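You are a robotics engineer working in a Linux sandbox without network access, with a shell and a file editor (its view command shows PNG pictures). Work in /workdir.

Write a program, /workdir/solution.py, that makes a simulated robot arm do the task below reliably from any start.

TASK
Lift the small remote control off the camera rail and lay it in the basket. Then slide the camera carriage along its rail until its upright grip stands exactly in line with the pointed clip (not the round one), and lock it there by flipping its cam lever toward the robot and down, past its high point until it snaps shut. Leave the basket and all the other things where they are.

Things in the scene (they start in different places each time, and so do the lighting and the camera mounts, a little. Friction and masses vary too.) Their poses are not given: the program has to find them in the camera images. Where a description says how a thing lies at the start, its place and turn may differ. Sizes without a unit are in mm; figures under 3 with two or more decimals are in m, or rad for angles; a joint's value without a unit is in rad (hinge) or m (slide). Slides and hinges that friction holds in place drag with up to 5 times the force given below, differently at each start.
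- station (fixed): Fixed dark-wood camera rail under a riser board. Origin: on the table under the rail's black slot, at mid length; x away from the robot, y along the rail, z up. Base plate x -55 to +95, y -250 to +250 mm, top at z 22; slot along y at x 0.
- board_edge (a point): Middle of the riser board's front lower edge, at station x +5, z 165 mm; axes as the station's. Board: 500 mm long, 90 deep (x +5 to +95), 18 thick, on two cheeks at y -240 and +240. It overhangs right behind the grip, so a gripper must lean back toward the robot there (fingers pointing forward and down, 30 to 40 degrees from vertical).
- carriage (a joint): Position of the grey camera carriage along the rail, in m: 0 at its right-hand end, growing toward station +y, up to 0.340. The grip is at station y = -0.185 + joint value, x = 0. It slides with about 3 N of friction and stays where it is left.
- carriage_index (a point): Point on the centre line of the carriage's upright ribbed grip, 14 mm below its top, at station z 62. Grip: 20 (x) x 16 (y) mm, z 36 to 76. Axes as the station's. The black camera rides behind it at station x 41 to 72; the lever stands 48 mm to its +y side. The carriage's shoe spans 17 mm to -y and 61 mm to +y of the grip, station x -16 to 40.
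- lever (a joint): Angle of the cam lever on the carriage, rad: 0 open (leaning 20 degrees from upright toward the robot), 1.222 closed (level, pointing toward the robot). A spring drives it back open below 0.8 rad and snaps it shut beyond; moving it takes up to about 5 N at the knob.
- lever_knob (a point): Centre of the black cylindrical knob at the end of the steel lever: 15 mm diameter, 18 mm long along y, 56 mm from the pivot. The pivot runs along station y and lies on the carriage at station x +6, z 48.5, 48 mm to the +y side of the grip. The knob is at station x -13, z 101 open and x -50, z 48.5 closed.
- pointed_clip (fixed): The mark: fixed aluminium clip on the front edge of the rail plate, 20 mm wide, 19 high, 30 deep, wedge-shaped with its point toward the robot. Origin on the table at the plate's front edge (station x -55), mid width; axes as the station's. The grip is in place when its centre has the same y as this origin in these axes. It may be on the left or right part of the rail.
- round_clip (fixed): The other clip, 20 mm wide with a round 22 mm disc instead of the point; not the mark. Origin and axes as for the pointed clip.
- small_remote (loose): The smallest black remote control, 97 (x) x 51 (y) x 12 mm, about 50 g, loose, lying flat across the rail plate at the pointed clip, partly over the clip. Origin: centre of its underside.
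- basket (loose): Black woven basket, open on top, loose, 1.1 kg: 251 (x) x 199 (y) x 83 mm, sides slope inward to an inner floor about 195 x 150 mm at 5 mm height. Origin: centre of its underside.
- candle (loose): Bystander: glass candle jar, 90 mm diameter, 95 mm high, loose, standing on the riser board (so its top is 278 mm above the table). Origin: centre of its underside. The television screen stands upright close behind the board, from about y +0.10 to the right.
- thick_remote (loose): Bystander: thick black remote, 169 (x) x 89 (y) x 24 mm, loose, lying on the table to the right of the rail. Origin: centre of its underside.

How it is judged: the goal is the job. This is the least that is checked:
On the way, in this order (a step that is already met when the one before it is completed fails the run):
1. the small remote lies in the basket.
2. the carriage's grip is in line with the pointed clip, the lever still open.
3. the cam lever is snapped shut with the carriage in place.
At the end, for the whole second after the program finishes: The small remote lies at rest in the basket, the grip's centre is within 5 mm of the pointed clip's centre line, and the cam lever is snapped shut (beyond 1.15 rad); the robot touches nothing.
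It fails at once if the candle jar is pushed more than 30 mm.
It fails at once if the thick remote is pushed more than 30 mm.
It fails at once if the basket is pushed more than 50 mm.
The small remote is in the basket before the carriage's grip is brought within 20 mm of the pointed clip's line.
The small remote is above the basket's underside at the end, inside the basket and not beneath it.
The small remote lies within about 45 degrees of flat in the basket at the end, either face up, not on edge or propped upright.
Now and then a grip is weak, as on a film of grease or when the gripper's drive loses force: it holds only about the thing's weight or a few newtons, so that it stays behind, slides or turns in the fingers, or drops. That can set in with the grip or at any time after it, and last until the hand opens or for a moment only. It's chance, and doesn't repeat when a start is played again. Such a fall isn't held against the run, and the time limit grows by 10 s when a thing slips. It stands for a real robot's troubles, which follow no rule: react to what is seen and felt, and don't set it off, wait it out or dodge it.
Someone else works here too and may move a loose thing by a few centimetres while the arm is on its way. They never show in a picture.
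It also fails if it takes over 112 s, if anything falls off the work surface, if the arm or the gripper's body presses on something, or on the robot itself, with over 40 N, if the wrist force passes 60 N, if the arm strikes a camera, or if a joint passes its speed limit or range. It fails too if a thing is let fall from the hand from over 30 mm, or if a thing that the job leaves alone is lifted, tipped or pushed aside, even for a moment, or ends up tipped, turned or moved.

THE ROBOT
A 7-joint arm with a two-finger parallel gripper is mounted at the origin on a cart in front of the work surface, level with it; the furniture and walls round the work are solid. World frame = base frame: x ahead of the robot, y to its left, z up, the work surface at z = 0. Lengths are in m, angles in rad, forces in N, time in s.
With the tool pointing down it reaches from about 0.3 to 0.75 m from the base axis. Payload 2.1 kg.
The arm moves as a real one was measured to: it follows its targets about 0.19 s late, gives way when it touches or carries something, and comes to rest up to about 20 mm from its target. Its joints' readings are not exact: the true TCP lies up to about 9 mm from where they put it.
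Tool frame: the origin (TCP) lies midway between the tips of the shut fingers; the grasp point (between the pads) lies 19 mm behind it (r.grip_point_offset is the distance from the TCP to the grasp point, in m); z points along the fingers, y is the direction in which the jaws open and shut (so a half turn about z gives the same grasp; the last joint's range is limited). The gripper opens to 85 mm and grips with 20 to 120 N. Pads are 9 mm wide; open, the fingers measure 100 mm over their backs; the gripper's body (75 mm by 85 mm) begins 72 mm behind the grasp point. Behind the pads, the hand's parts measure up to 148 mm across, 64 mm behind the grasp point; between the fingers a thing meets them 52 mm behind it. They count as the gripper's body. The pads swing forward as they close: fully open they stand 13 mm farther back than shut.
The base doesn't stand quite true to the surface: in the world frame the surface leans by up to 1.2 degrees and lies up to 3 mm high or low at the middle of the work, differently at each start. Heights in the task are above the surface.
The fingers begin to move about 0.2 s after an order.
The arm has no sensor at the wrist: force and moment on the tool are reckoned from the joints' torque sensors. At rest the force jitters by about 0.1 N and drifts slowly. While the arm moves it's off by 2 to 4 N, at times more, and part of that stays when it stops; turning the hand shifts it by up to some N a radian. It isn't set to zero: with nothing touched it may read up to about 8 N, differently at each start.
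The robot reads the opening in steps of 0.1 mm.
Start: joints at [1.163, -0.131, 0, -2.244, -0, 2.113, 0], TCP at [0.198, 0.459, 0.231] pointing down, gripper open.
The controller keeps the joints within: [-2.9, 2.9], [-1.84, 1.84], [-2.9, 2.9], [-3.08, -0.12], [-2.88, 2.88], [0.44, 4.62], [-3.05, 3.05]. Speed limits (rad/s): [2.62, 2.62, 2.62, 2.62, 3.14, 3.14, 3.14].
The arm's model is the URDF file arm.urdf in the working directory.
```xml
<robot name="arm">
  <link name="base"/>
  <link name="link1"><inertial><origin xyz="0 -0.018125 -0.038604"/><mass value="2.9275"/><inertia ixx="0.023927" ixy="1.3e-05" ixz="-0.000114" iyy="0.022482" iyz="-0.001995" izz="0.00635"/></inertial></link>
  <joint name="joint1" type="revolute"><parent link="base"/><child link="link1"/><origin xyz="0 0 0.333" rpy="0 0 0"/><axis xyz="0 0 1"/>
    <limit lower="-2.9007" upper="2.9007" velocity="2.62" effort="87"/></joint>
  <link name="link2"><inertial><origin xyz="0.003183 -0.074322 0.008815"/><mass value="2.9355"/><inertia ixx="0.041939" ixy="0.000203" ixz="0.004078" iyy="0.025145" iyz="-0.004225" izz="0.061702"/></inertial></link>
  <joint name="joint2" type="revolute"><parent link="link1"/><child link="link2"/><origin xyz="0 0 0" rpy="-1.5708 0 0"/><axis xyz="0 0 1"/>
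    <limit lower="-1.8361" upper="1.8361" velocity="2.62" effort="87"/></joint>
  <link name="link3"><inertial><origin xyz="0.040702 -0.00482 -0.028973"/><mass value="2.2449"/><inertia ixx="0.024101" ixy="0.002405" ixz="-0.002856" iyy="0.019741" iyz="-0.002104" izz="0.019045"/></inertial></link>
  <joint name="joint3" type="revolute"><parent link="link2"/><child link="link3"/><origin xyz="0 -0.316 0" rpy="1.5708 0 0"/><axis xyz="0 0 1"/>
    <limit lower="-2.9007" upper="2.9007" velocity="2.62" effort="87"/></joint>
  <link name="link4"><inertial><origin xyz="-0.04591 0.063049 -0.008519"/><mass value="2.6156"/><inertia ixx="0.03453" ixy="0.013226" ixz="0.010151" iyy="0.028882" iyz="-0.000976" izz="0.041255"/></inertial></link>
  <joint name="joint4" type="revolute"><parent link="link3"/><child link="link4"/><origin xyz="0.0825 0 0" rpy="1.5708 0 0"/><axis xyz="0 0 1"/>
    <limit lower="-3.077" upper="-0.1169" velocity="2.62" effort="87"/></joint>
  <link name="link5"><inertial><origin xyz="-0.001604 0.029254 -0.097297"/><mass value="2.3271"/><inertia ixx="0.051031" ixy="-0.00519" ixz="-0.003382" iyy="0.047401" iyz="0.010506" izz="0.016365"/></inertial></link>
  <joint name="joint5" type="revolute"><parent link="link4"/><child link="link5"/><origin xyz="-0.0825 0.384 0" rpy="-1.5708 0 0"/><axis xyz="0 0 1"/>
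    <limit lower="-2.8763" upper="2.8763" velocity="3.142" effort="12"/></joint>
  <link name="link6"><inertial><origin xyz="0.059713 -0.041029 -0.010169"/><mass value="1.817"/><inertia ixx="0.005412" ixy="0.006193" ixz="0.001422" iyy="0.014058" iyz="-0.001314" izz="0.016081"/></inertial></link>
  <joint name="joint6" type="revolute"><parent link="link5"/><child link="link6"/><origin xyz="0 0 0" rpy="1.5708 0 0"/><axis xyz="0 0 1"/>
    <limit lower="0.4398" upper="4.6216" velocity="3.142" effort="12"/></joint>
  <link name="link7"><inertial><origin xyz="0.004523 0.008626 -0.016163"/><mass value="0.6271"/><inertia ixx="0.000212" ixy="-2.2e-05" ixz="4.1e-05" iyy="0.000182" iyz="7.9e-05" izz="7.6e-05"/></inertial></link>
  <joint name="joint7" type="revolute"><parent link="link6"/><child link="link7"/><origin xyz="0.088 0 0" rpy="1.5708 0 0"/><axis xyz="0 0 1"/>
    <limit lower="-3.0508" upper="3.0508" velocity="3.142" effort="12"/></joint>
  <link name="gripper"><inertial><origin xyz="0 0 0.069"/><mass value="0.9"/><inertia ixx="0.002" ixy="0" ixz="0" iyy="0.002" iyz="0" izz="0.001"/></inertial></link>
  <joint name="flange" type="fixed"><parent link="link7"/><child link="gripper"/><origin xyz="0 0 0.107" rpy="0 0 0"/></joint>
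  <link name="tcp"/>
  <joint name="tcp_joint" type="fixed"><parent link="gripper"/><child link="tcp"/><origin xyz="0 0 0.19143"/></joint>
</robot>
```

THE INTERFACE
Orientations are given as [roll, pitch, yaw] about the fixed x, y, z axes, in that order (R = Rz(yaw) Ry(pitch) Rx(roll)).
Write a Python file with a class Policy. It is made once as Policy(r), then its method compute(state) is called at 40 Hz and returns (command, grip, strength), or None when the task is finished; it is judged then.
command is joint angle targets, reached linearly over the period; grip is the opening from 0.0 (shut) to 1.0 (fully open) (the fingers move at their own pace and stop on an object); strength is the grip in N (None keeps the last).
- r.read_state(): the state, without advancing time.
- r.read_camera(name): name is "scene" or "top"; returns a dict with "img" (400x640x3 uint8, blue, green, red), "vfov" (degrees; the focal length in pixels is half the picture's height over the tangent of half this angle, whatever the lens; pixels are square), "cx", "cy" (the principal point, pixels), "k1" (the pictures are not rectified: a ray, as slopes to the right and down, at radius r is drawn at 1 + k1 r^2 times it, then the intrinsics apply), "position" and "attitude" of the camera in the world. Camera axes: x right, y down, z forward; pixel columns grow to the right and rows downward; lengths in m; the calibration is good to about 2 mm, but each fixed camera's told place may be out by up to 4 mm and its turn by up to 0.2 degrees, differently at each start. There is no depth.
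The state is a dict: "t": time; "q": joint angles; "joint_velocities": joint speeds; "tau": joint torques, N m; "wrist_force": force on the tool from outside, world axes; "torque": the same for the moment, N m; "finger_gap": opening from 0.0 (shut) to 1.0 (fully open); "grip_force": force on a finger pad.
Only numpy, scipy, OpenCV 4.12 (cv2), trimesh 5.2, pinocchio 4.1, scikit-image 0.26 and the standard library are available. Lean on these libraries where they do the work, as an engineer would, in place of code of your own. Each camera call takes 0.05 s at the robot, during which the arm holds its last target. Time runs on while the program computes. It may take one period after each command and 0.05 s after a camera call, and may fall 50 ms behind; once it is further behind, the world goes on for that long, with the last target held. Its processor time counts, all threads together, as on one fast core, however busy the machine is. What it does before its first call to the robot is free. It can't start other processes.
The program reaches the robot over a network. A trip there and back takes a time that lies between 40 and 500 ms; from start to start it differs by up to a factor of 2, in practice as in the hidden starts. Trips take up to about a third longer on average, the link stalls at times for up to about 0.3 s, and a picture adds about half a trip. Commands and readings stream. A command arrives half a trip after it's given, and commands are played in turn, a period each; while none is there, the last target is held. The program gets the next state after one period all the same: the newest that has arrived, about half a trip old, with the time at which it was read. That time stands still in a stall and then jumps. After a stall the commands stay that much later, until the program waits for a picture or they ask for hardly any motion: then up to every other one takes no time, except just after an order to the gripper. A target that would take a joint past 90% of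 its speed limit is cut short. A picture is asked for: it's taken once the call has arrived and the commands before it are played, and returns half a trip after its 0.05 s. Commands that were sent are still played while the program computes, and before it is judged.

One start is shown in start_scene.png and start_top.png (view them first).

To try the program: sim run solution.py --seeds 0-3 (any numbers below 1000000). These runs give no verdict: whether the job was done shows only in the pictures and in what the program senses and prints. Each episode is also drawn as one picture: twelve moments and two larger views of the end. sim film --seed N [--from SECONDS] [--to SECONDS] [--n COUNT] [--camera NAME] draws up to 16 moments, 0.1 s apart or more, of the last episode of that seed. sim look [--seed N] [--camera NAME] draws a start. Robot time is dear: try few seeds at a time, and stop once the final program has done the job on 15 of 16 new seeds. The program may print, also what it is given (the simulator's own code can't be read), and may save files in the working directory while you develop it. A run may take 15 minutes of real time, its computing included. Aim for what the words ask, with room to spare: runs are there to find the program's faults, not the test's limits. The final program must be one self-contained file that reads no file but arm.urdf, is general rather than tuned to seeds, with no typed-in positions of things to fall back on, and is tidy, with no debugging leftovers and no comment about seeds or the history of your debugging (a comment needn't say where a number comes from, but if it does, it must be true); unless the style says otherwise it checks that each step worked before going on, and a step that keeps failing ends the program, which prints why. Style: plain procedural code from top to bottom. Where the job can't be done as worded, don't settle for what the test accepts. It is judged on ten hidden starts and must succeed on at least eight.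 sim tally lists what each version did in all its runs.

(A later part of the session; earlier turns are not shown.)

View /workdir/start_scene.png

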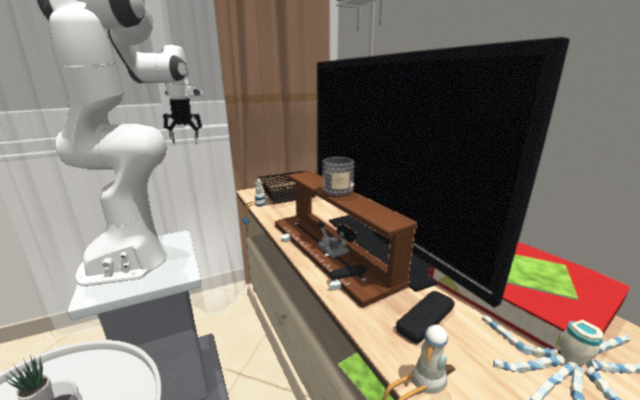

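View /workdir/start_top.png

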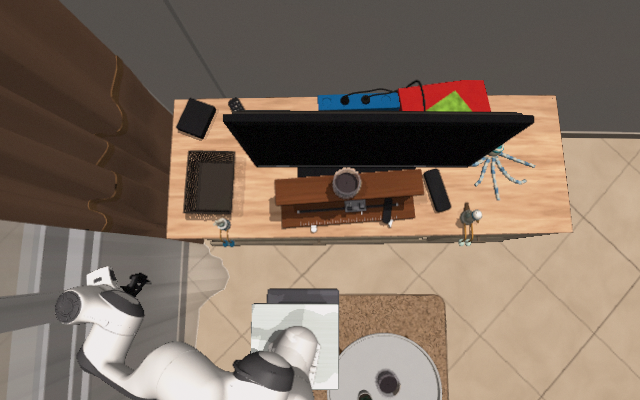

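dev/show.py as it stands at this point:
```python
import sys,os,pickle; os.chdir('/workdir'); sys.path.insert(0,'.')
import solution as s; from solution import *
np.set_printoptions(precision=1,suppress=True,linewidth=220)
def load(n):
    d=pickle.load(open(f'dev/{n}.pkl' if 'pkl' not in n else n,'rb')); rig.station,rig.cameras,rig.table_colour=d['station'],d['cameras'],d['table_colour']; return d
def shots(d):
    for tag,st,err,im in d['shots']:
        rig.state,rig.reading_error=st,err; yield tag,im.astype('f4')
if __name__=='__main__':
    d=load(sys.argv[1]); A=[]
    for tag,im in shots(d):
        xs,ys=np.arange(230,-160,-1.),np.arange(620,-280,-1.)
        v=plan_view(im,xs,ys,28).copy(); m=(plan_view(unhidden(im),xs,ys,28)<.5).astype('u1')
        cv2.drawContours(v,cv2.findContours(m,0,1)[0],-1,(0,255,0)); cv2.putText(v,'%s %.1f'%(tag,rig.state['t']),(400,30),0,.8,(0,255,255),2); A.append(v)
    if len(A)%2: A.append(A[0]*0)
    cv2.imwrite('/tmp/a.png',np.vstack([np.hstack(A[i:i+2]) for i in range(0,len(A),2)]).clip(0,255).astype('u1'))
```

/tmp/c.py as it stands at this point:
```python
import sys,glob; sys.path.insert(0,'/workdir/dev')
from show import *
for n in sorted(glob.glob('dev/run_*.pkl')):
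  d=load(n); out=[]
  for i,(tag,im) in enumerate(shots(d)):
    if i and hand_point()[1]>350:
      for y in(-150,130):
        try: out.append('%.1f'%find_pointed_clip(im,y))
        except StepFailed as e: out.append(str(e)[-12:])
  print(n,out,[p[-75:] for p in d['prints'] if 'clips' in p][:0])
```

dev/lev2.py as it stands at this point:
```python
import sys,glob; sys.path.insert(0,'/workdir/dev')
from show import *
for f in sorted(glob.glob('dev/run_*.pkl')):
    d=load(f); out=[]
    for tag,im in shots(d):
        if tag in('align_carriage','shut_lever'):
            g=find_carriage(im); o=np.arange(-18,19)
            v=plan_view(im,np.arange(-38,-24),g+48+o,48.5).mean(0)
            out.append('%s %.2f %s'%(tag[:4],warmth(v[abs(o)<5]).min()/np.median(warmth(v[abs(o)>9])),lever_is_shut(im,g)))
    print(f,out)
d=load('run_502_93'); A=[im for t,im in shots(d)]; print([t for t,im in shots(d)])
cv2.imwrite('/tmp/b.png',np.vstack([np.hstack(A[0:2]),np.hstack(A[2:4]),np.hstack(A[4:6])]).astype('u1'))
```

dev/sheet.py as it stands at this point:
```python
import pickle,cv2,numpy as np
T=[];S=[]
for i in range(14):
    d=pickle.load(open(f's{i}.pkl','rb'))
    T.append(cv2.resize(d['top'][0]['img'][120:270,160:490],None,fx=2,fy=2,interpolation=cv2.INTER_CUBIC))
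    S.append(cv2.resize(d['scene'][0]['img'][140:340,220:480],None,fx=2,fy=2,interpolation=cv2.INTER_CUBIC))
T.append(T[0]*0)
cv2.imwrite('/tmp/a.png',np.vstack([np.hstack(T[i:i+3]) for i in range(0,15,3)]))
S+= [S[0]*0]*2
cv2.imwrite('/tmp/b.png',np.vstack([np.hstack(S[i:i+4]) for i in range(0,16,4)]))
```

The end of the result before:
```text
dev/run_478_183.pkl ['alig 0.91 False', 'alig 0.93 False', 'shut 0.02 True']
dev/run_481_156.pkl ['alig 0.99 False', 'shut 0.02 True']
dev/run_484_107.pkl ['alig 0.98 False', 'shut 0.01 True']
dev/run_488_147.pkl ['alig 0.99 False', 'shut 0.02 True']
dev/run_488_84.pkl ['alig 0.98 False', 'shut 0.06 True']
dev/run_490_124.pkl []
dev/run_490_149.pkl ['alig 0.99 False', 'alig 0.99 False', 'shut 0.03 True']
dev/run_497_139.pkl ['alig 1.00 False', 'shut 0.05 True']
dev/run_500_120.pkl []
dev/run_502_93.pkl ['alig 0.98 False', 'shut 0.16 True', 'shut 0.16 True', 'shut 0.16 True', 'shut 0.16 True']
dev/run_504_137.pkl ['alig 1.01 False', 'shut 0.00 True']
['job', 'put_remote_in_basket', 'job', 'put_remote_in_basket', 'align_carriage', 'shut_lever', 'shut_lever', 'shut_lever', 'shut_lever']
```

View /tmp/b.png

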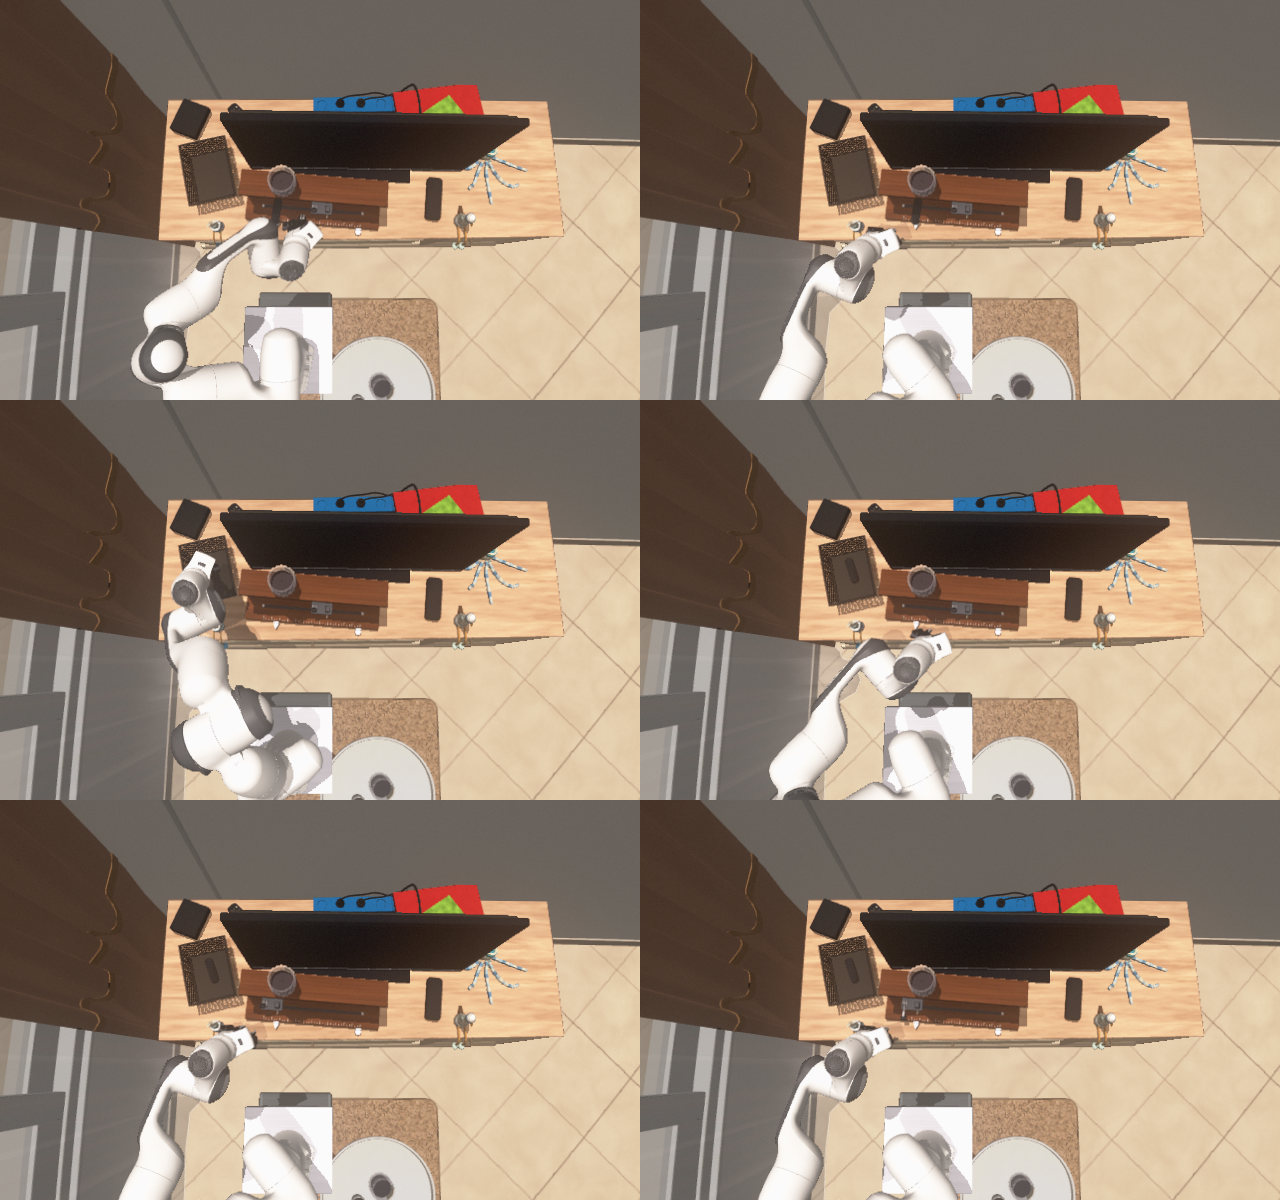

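```bash
cd /workdir && cat > dev/haze.py <<'E'
import sys,glob; sys.path.insert(0,'/workdir/dev')
from show import *
sc=[]
_m=s.match_shape
def m(*a):
    r=_m(*a); sc.append(r.score); return r
s.match_shape=m
def hz(im,k):
    return (im+k*cv2.GaussianBlur(im,(0,0),25)*(1-im/255)).clip(0,255).astype('f4')
for f in ['run_502_93','run_478_183','run_481_156','run_488_84','run_504_137']:
  for k in (0,.15,.3):
    d=load(f); S=[(t,hz(im,k),rig.state,rig.reading_error) for t,im in shots(d)]
    def use(i): rig.state,rig.reading_error=S[i][2:]; return S[i][1]
    out=[]
    try:
        im=use(1); b=find_basket(im); out.append('basket %.2f %s'%(sc[-1],b.centre)); g=find_carriage(im); out.append('g %.1f'%g)
        r=find_remote(im,g,b); out.append('remote %.2f'%sc[-1]); out.append('%s %d'%(r.centre,r.yaw)); e=basket_floor(im,b)
        i=[i for i,x in enumerate(S) if x[0]=='job'][-1]; out.append('clip %.1f'%find_pointed_clip(use(i),r.centre[1]))
        im=use(i+1); b=find_basket(im,b); find_remote(im,g,b); out.append('noremote %.2f'%sc[-1]); remote_in_basket(im,b,e); out.append('in %.2f'%sc[-1])
        im=use(-1); g=find_carriage(im); out.append('g %.1f %s'%(g,lever_is_shut(im,g)))
    except Exception as x: out.append(repr(x))
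    print(f,k,*out)
E
python3 dev/haze.py
```

```text
run_502_93 0 basket 0.83 [ 98. 394.] g -54.6 remote 0.65 [-22. 134.] -3 clip 131.7 noremote 0.30 in 0.10 g 130.2 True
run_502_93 0.15 basket 0.72 [ 98. 394.] g -54.6 remote 0.55 [-20. 134.] -3 clip 131.7 noremote 0.26 in 0.08 g 130.2 True
run_502_93 0.3 StepFailed("the basket isn't seen")
run_478_183 0 basket 0.96 [106. 474.] g -40.0 remote 0.67 [-16. 142.] -30 clip 134.1 noremote 0.30 in 0.12 g 134.6 True
run_478_183 0.15 basket 0.86 [106. 474.] g -40.0 remote 0.62 [-12. 140.] -30 clip 134.1 noremote 0.28 in 0.09 g 134.6 True
run_478_183 0.3 basket 0.56 [106. 474.] g -40.0 remote 0.40 AttributeError("'NoneType' object has no attribute 'centre'")
run_481_156 0 basket 0.91 [134. 478.] g -60.1 remote 0.69 [-12. 116.] -24 clip 118.1 noremote 0.37 in 0.22 g 116.8 True
run_481_156 0.15 basket 0.92 [134. 478.] g -60.1 remote 0.70 [-12. 116.] -24 clip 118.1 noremote 0.27 in 0.18 g 116.8 True
run_481_156 0.3 basket 0.80 [134. 478.] g -60.1 remote 0.70 [-12. 116.] -24 clip 118.1 noremote 0.28 in 0.14 g 116.8 True
run_488_84 0 basket 0.94 [142. 386.] g -16.0 remote 0.75 [ -20. -180.] -30 clip -178.5 noremote 0.32 in 0.22 g -177.5 True
run_488_84 0.15 basket 0.95 [142. 386.] g -16.0 remote 0.73 [ -20. -180.] -30 clip -178.6 noremote 0.29 in 0.17 g -177.5 True
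run_488_84 0.3 basket 0.88 [142. 386.] g -16.0 remote 0.66 [ -18. -182.] -30 clip -178.7 noremote 0.28 in 0.13 g -177.5 True
run_504_137 0 basket 0.90 [ 98. 462.] g -50.0 remote 0.73 [ -16. -156.] -3 clip -163.4 noremote 0.29 in 0.21 g -162.8 True
run_504_137 0.15 basket 0.91 [ 98. 462.] g -50.0 remote 0.73 [ -14. -156.] -3 clip -163.4 noremote 0.29 in 0.18 g -162.7 True
run_504_137 0.3 basket 0.78 [ 98. 462.] g -50.0 remote 0.69 [ -14. -156.] -6 clip -163.5 noremote 0.29 in 0.14 g -162.7 True
```

```bash
cd /workdir && head -c 600 dev/t3.py; echo; cat > dev/haze2.py <<'E'
import sys,glob; sys.path.insert(0,'/workdir/dev')
from show import *
def stat(n,im):
    r=im[165:235,225:400]; print(n,np.percentile(r.reshape(-1,3),[1,5],axis=0).round().tolist(), np.percentile(im[...,2],95))
for i in range(14):
    d=pickle.load(open(f'dev/s{i}.pkl','rb'))
    try: im=d['top']['img']
    except Exception: print(type(d), d.keys() if hasattr(d,'keys') else len(d)); break
    stat(i,im)
for f in ['run_502_93','run_478_183','run_481_156']:
    d=load(f); stat(f,d['shots'][1][3])
E
python3 dev/haze2.py
```

```text
import sys,os,time,pickle; os.chdir('/workdir'); sys.path.insert(0,'.')
import solution as s; from solution import *
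np.set_printoptions(precision=2,suppress=True,linewidth=220)
s.hand_frame=lambda: pose([.2,.46,.23],[np.pi,0,1.16])
A=[]
for i in range(14):
    d=pickle.load(open(f'dev/s{i}.pkl','rb'))
    rig.robot=SimpleNamespace(read_camera=lambda n:d[n][0])
    t=[time.process_time()]
    im=find_station(); t.append(time.process_time()); b=find_basket(im); t.append(time.process_time()); g=find_carriage(im); L=rig.dbg; g2=find_carriage(d['top'][1]['img'].astype('f4')); r=find_remote(im,g); 
<class 'dict'> dict_keys(['scene', 'top'])
run_502_93 [[21.0, 26.0, 36.0], [37.0, 40.0, 49.0]] 242.0
run_478_183 [[26.0, 28.0, 34.0], [30.0, 31.0, 38.0]] 227.0
run_481_156 [[5.0, 4.0, 4.0], [10.0, 9.0, 10.0]] 246.0
```

```bash
cd /workdir && sed -i "s/d\['top'\]\['img'\]/d['top'][0]['img']/" dev/haze2.py && python3 dev/haze2.py
```

```text
0 [[10.0, 9.0, 10.0], [23.0, 30.0, 32.0]] 224.0
1 [[18.0, 23.0, 24.0], [21.0, 30.0, 32.0]] 224.0
2 [[23.0, 27.0, 29.0], [33.0, 32.0, 34.0]] 225.0
3 [[22.0, 27.0, 29.0], [26.0, 33.0, 35.0]] 236.0
4 [[5.0, 5.0, 6.0], [24.0, 26.0, 27.0]] 246.0
5 [[4.0, 4.0, 4.0], [9.0, 9.0, 9.0]] 247.0
6 [[15.0, 21.0, 23.0], [24.0, 25.0, 27.0]] 221.0
7 [[26.0, 27.0, 34.0], [29.0, 31.0, 38.0]] 227.0
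8 [[19.0, 20.0, 21.0], [24.0, 28.0, 30.0]] 243.0
9 [[7.0, 6.0, 7.0], [24.0, 28.0, 28.0]] 249.0
10 [[28.0, 30.0, 35.0], [34.0, 43.0, 54.0]] 223.0
11 [[5.0, 5.0, 5.0], [10.0, 10.0, 11.0]] 233.0
12 [[7.0, 7.0, 8.0], [27.0, 28.0, 30.0]] 237.0
13 [[33.0, 34.0, 40.0], [36.0, 38.0, 43.0]] 220.0
run_502_93 [[21.0, 26.0, 36.0], [37.0, 40.0, 49.0]] 242.0
run_478_183 [[26.0, 28.0, 34.0], [30.0, 31.0, 38.0]] 227.0
run_481_156 [[5.0, 4.0, 4.0], [10.0, 9.0, 10.0]] 246.0
```

```bash
cd /workdir && sim run solution.py --seeds 104-107
```

```text
seed 104: ran (63.03 s, 0.53 s of it while the program computed)
  peaks (forces smoothed over 0.04 s; joint_speed as a share of its limit): {'wrist_N': 18.94, 'joint_speed': 0.43}
  printed:
    Done: the remote is in the basket and the carriage is locked 0.3 mm from the mark.
seed 105: ran (64.27 s, 0.51 s of it while the program computed)
  peaks (forces smoothed over 0.04 s; joint_speed as a share of its limit): {'wrist_N': 20.18, 'joint_speed': 0.43}
  printed:
    Done: the remote is in the basket and the carriage is locked 1.1 mm from the mark.
seed 106: ran (61.78 s, 0.42 s of it while the program computed)
  peaks (forces smoothed over 0.04 s; joint_speed as a share of its limit): {'wrist_N': 17.75, 'joint_speed': 0.42}
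  printed:
    Done: the remote is in the basket and the carriage is locked 1.8 mm from the mark.
seed 107: ran (63.88 s, 0.47 s of it while the program computed)
  peaks (forces smoothed over 0.04 s; joint_speed as a share of its limit): {'wrist_N': 15.73, 'joint_speed': 0.44}
  printed:
    Done: the remote is in the basket and the carriage is locked 0.9 mm from the mark.
seed 104 drawn, picture: /workdir/pics/film_43_104.png
seed 105 drawn, picture: /workdir/pics/film_43_105.png
seed 106 drawn, picture: /workdir/pics/film_43_106.png
seed 107 drawn, picture: /workdir/pics/film_43_107.png
4 run
```

```bash
cd /workdir && cat > dev/ends.py <<'E'
import sys,cv2,glob,numpy as np
A=[]
for n in sys.argv[1:]:
    f=sorted(glob.glob(f'/workdir/pics/film_*_{n}.png'),key=lambda p:int(p.split('_')[-2]))[-1]
    im=cv2.imread(f)
    a=cv2.resize(im[810:980,120:470],None,fx=2.7,fy=2.7,interpolation=cv2.INTER_CUBIC).copy()
    cv2.putText(a,n,(10,30),0,1,(0,255,255),2); A.append(a)
if len(A)%2: A.append(A[0]*0)
cv2.imwrite('/tmp/a.png',np.vstack([np.hstack(A[i:i+2]) for i in range(0,len(A),2)]))
E
python3 dev/ends.py 104 105 106 107
```

View /tmp/a.png

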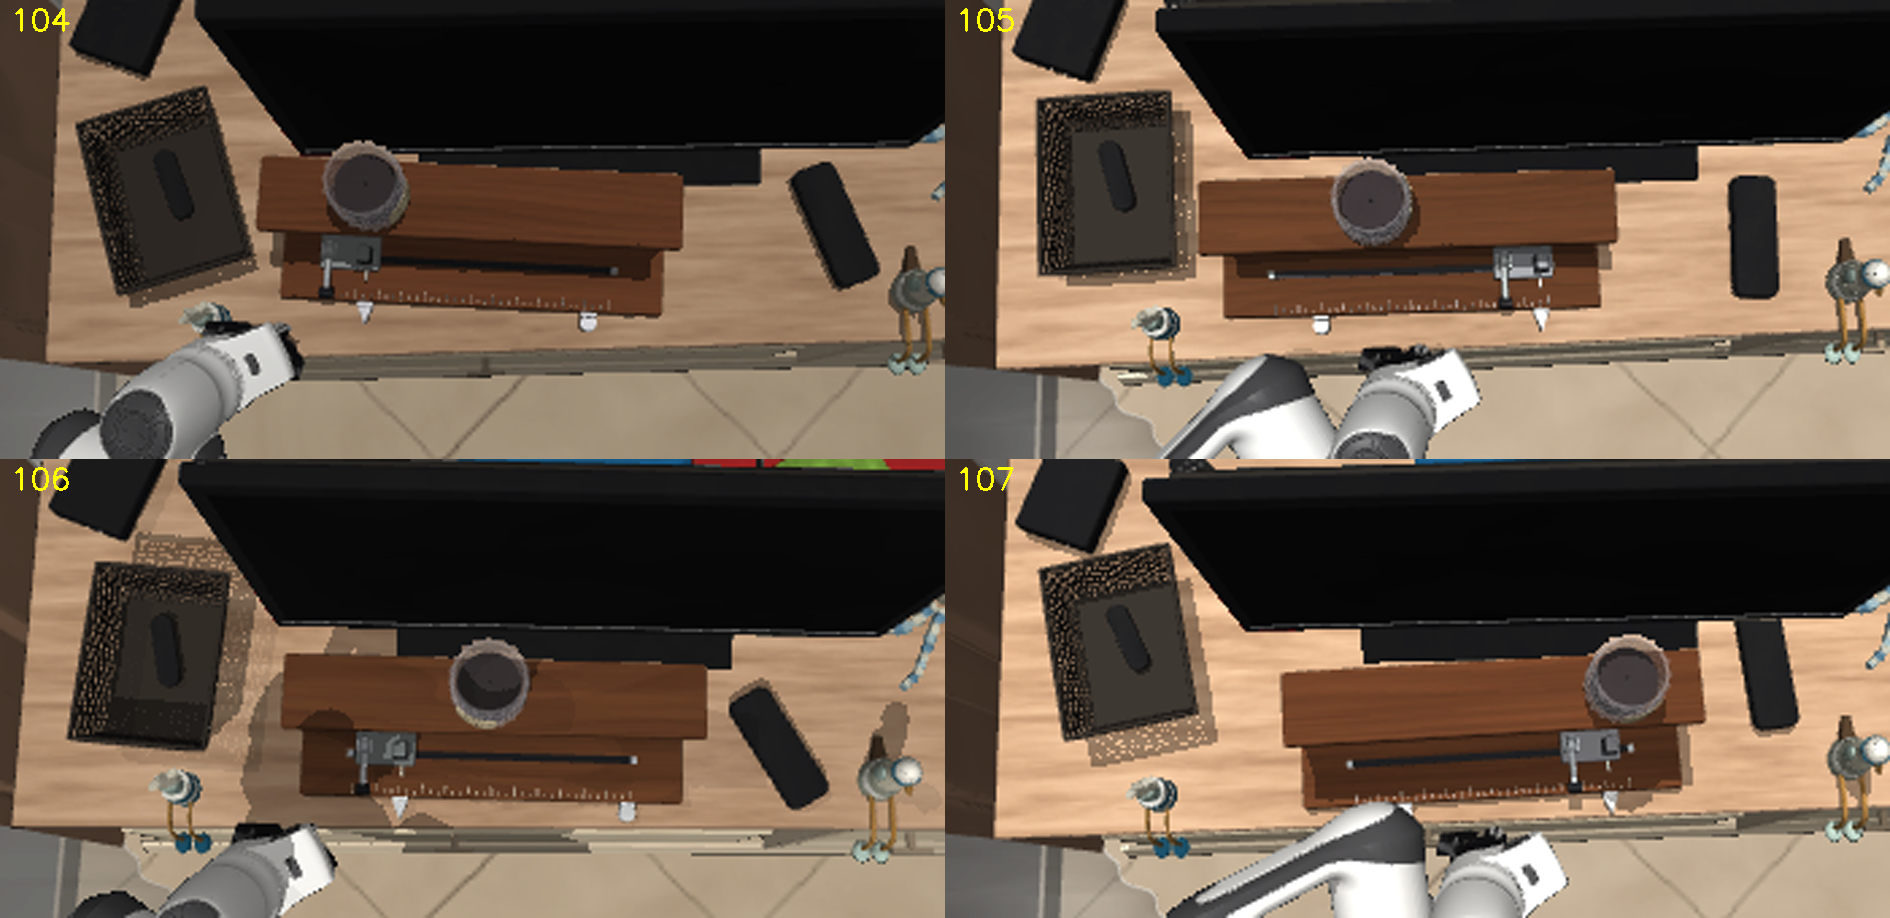

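```bash
cd /workdir && sim run solution.py --seeds 108-111 && python3 dev/ends.py 108 109 110 111
```

View /tmp/a.png

```text
seed 108: ran (63.13 s, 0.47 s of it while the program computed)
  peaks (forces smoothed over 0.04 s; joint_speed as a share of its limit): {'wrist_N': 16.04, 'joint_speed': 0.44}
  printed:
    Done: the remote is in the basket and the carriage is locked 1.0 mm from the mark.
seed 109: ran (62.83 s, 0.49 s of it while the program computed)
  peaks (forces smoothed over 0.04 s; joint_speed as a share of its limit): {'wrist_N': 16.99, 'joint_speed': 0.44}
  printed:
    Done: the remote is in the basket and the carriage is locked 0.3 mm from the mark.
seed 110: ran (62.41 s, 0.47 s of it while the program computed)
  peaks (forces smoothed over 0.04 s; joint_speed as a share of its limit): {'wrist_N': 17.01, 'joint_speed': 0.44}
  printed:
    Done: the remote is in the basket and the carriage is locked 0.0 mm from the mark.
seed 111: ran (63.65 s, 0.36 s of it while the program computed)
  peaks (forces smoothed over 0.04 s; joint_speed as a share of its limit): {'wrist_N': 15.57, 'joint_speed': 0.44}
  printed:
    Done: the remote is in the basket and the carriage is locked 1.4 mm from the mark.
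seed 108 drawn, picture: /workdir/pics/film_47_108.png
seed 109 drawn, picture: /workdir/pics/film_47_109.png
seed 110 drawn, picture: /workdir/pics/film_47_110.png
seed 111 drawn, picture: /workdir/pics/film_47_111.png
4 run
```

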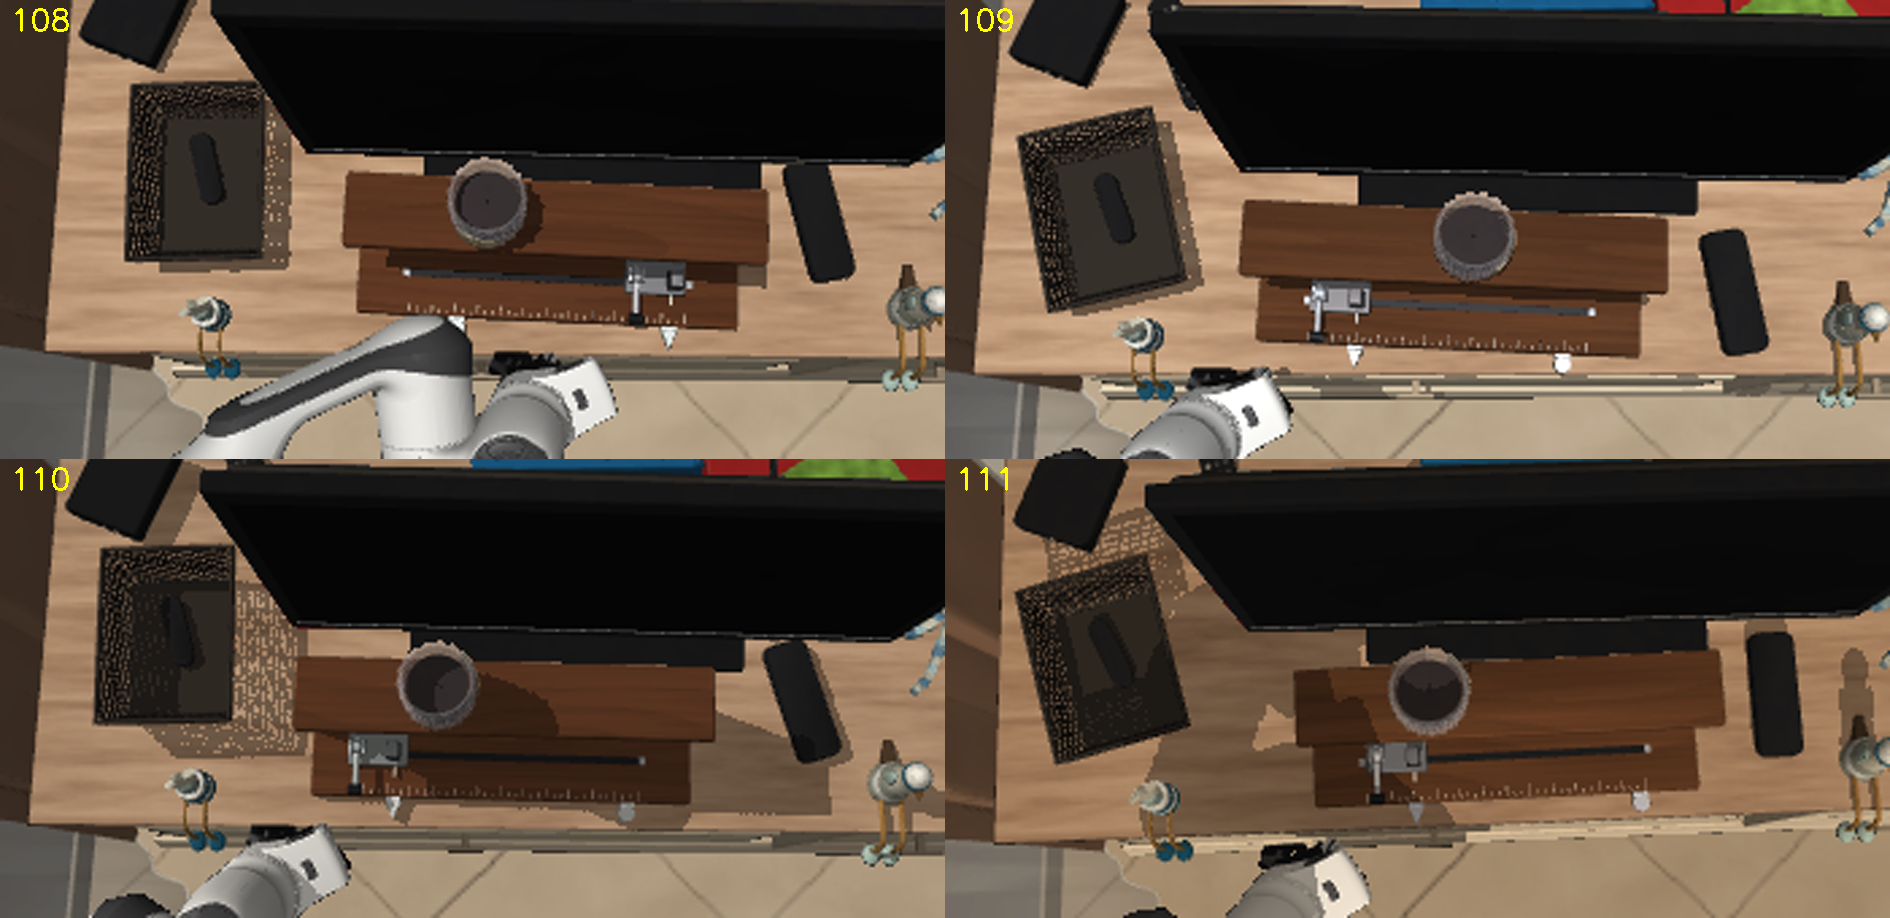

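```bash
cd /workdir && sim run solution.py --seeds 112-115 && python3 dev/ends.py 112 113 114 115
```

View /tmp/a.png

```text
seed 112: ran (62.65 s, 0.41 s of it while the program computed)
  peaks (forces smoothed over 0.04 s; joint_speed as a share of its limit): {'wrist_N': 15.82, 'joint_speed': 0.42}
  printed:
    Done: the remote is in the basket and the carriage is locked 1.0 mm from the mark.
seed 113: ran (63.46 s, 0.36 s of it while the program computed)
  peaks (forces smoothed over 0.04 s; joint_speed as a share of its limit): {'wrist_N': 13.26, 'joint_speed': 0.43}
  printed:
    Done: the remote is in the basket and the carriage is locked 0.3 mm from the mark.
seed 114: ran (63.3 s, 0.53 s of it while the program computed)
  peaks (forces smoothed over 0.04 s; joint_speed as a share of its limit): {'wrist_N': 19.58, 'joint_speed': 0.43}
  printed:
    Done: the remote is in the basket and the carriage is locked 1.2 mm from the mark.
seed 115: ran (64.78 s, 0.43 s of it while the program computed)
  peaks (forces smoothed over 0.04 s; joint_speed as a share of its limit): {'wrist_N': 15.95, 'joint_speed': 0.44}
  printed:
    Done: the remote is in the basket and the carriage is locked 1.2 mm from the mark.
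seed 112 drawn, picture: /workdir/pics/film_51_112.png
seed 113 drawn, picture: /workdir/pics/film_51_113.png
seed 114 drawn, picture: /workdir/pics/film_51_114.png
seed 115 drawn, picture: /workdir/pics/film_51_115.png
4 run
```

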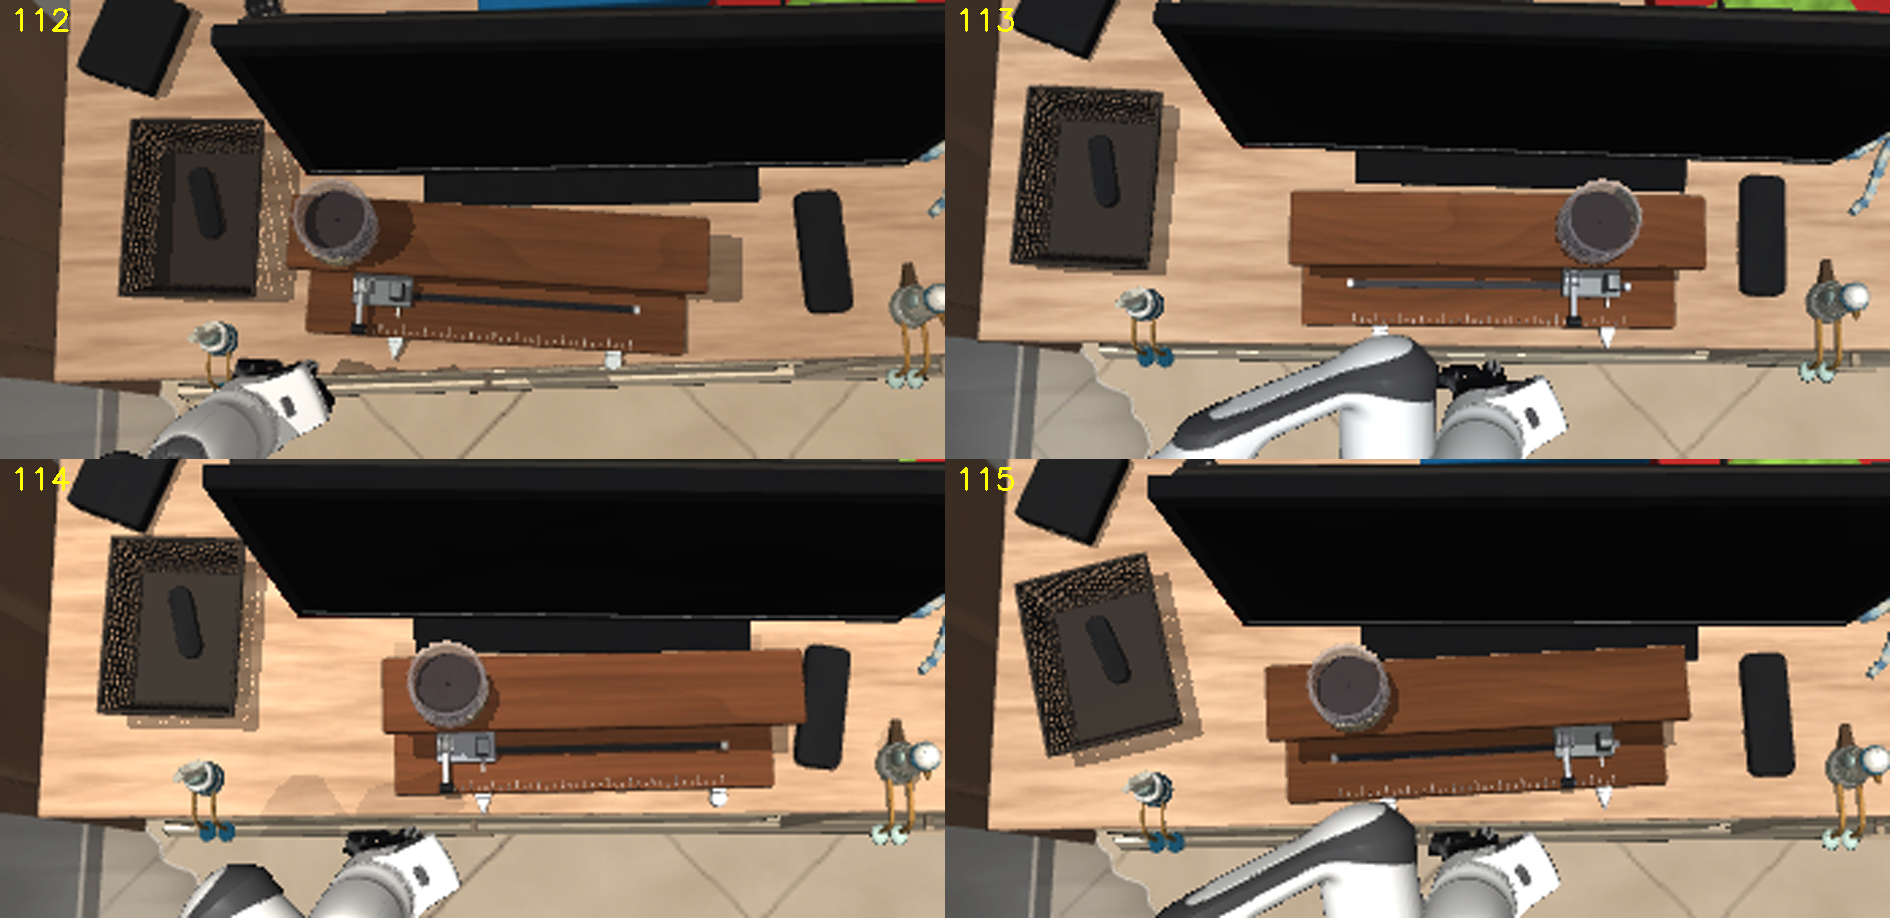

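```bash
cd /workdir && sim run solution.py --seeds 116-119 && python3 dev/ends.py 116 117 118 119; sim tally
```

View /tmp/a.png

```text
seed 116: ran (63.58 s, 0.42 s of it while the program computed)
  peaks (forces smoothed over 0.04 s; joint_speed as a share of its limit): {'wrist_N': 13.3, 'joint_speed': 0.42}
  printed:
    Done: the remote is in the basket and the carriage is locked 0.2 mm from the mark.
seed 117: ran (63.49 s, 0.47 s of it while the program computed)
  peaks (forces smoothed over 0.04 s; joint_speed as a share of its limit): {'wrist_N': 17.46, 'joint_speed': 0.42}
  printed:
    Done: the remote is in the basket and the carriage is locked 1.4 mm from the mark.
seed 118: ran (63.66 s, 0.41 s of it while the program computed)
  peaks (forces smoothed over 0.04 s; joint_speed as a share of its limit): {'wrist_N': 18.12, 'joint_speed': 0.44}
  printed:
    Done: the remote is in the basket and the carriage is locked 0.7 mm from the mark.
seed 119: ran (63.55 s, 0.38 s of it while the program computed)
  peaks (forces smoothed over 0.04 s; joint_speed as a share of its limit): {'wrist_N': 19.79, 'joint_speed': 0.44}
  printed:
    Done: the remote is in the basket and the carriage is locked 1.0 mm from the mark.
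seed 116 drawn, picture: /workdir/pics/film_55_116.png
seed 117 drawn, picture: /workdir/pics/film_55_117.png
seed 118 drawn, picture: /workdir/pics/film_55_118.png
seed 119 drawn, picture: /workdir/pics/film_55_119.png
4 run
version 1, dev/probe.py: 2 runs, on seeds 0-1; peak wrist force 0 N, highest fall 0 mm, largest shift of a thing to be left alone 0 mm
version 2, dev/probe.py: 12 runs, on seeds 2-13; peak wrist force 0 N, highest fall 0 mm, largest shift of a thing to be left alone 0 mm
version 3, dev/exp.py: 2 runs, on seeds 0-1; peak wrist force 27 N, highest fall 0 mm, largest shift of a thing to be left alone 0 mm
version 4, dev/dbg.py: 1 runs, on seeds 0; peak wrist force 15 N, highest fall 0 mm, largest shift of a thing to be left alone 0 mm
version 5, dev/dbg.py: 2 runs, on seeds 7-8; peak wrist force 20 N, highest fall 1 mm, largest shift of a thing to be left alone 0 mm
version 6, dev/dbg.py: 4 runs, on seeds 1-4; peak wrist force 19 N, highest fall 0 mm, largest shift of a thing to be left alone 0 mm
version 7, dev/dbgdrop.py: 4 runs, on seeds 4-7; peak wrist force 21 N, highest fall 120 mm, largest shift of a thing to be left alone 0 mm
version 8, dev/dbgdrop.py: 3 runs, on seeds 1,3,7; peak wrist force 24 N, highest fall 486 mm, largest shift of a thing to be left alone 4 mm
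version 9, dev/dbgdrop.py: 3 runs, on seeds 1,3,7; peak wrist force 20 N, highest fall 89 mm, largest shift of a thing to be left alone 8 mm
version 10, solution.py: 4 runs, on seeds 100-103; peak wrist force 21 N, highest fall 1 mm, largest shift of a thing to be left alone 0 mm
version 11, dev/dbg.py: 2 runs, on seeds 100,103; peak wrist force 22 N, highest fall 0 mm, largest shift of a thing to be left alone 0 mm
version 12, solution.py as it stands: 16 runs, on seeds 104-119; peak wrist force 20 N, highest fall 0 mm, largest shift of a thing to be left alone 0 mm
```

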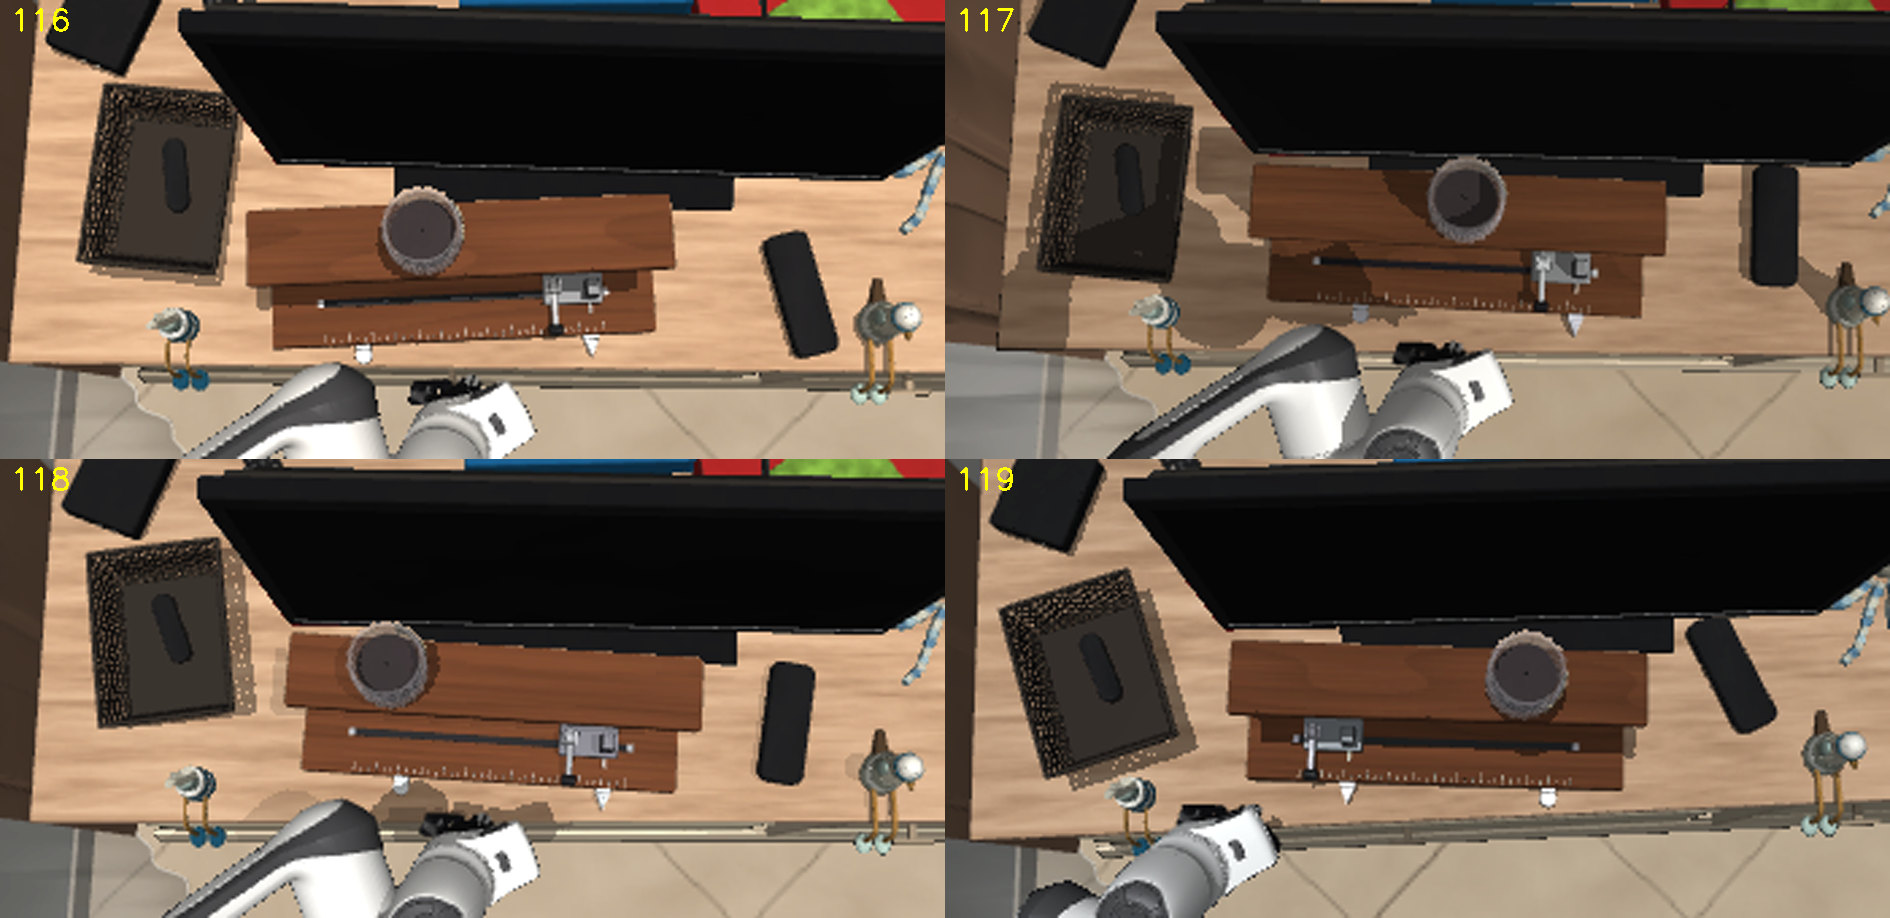

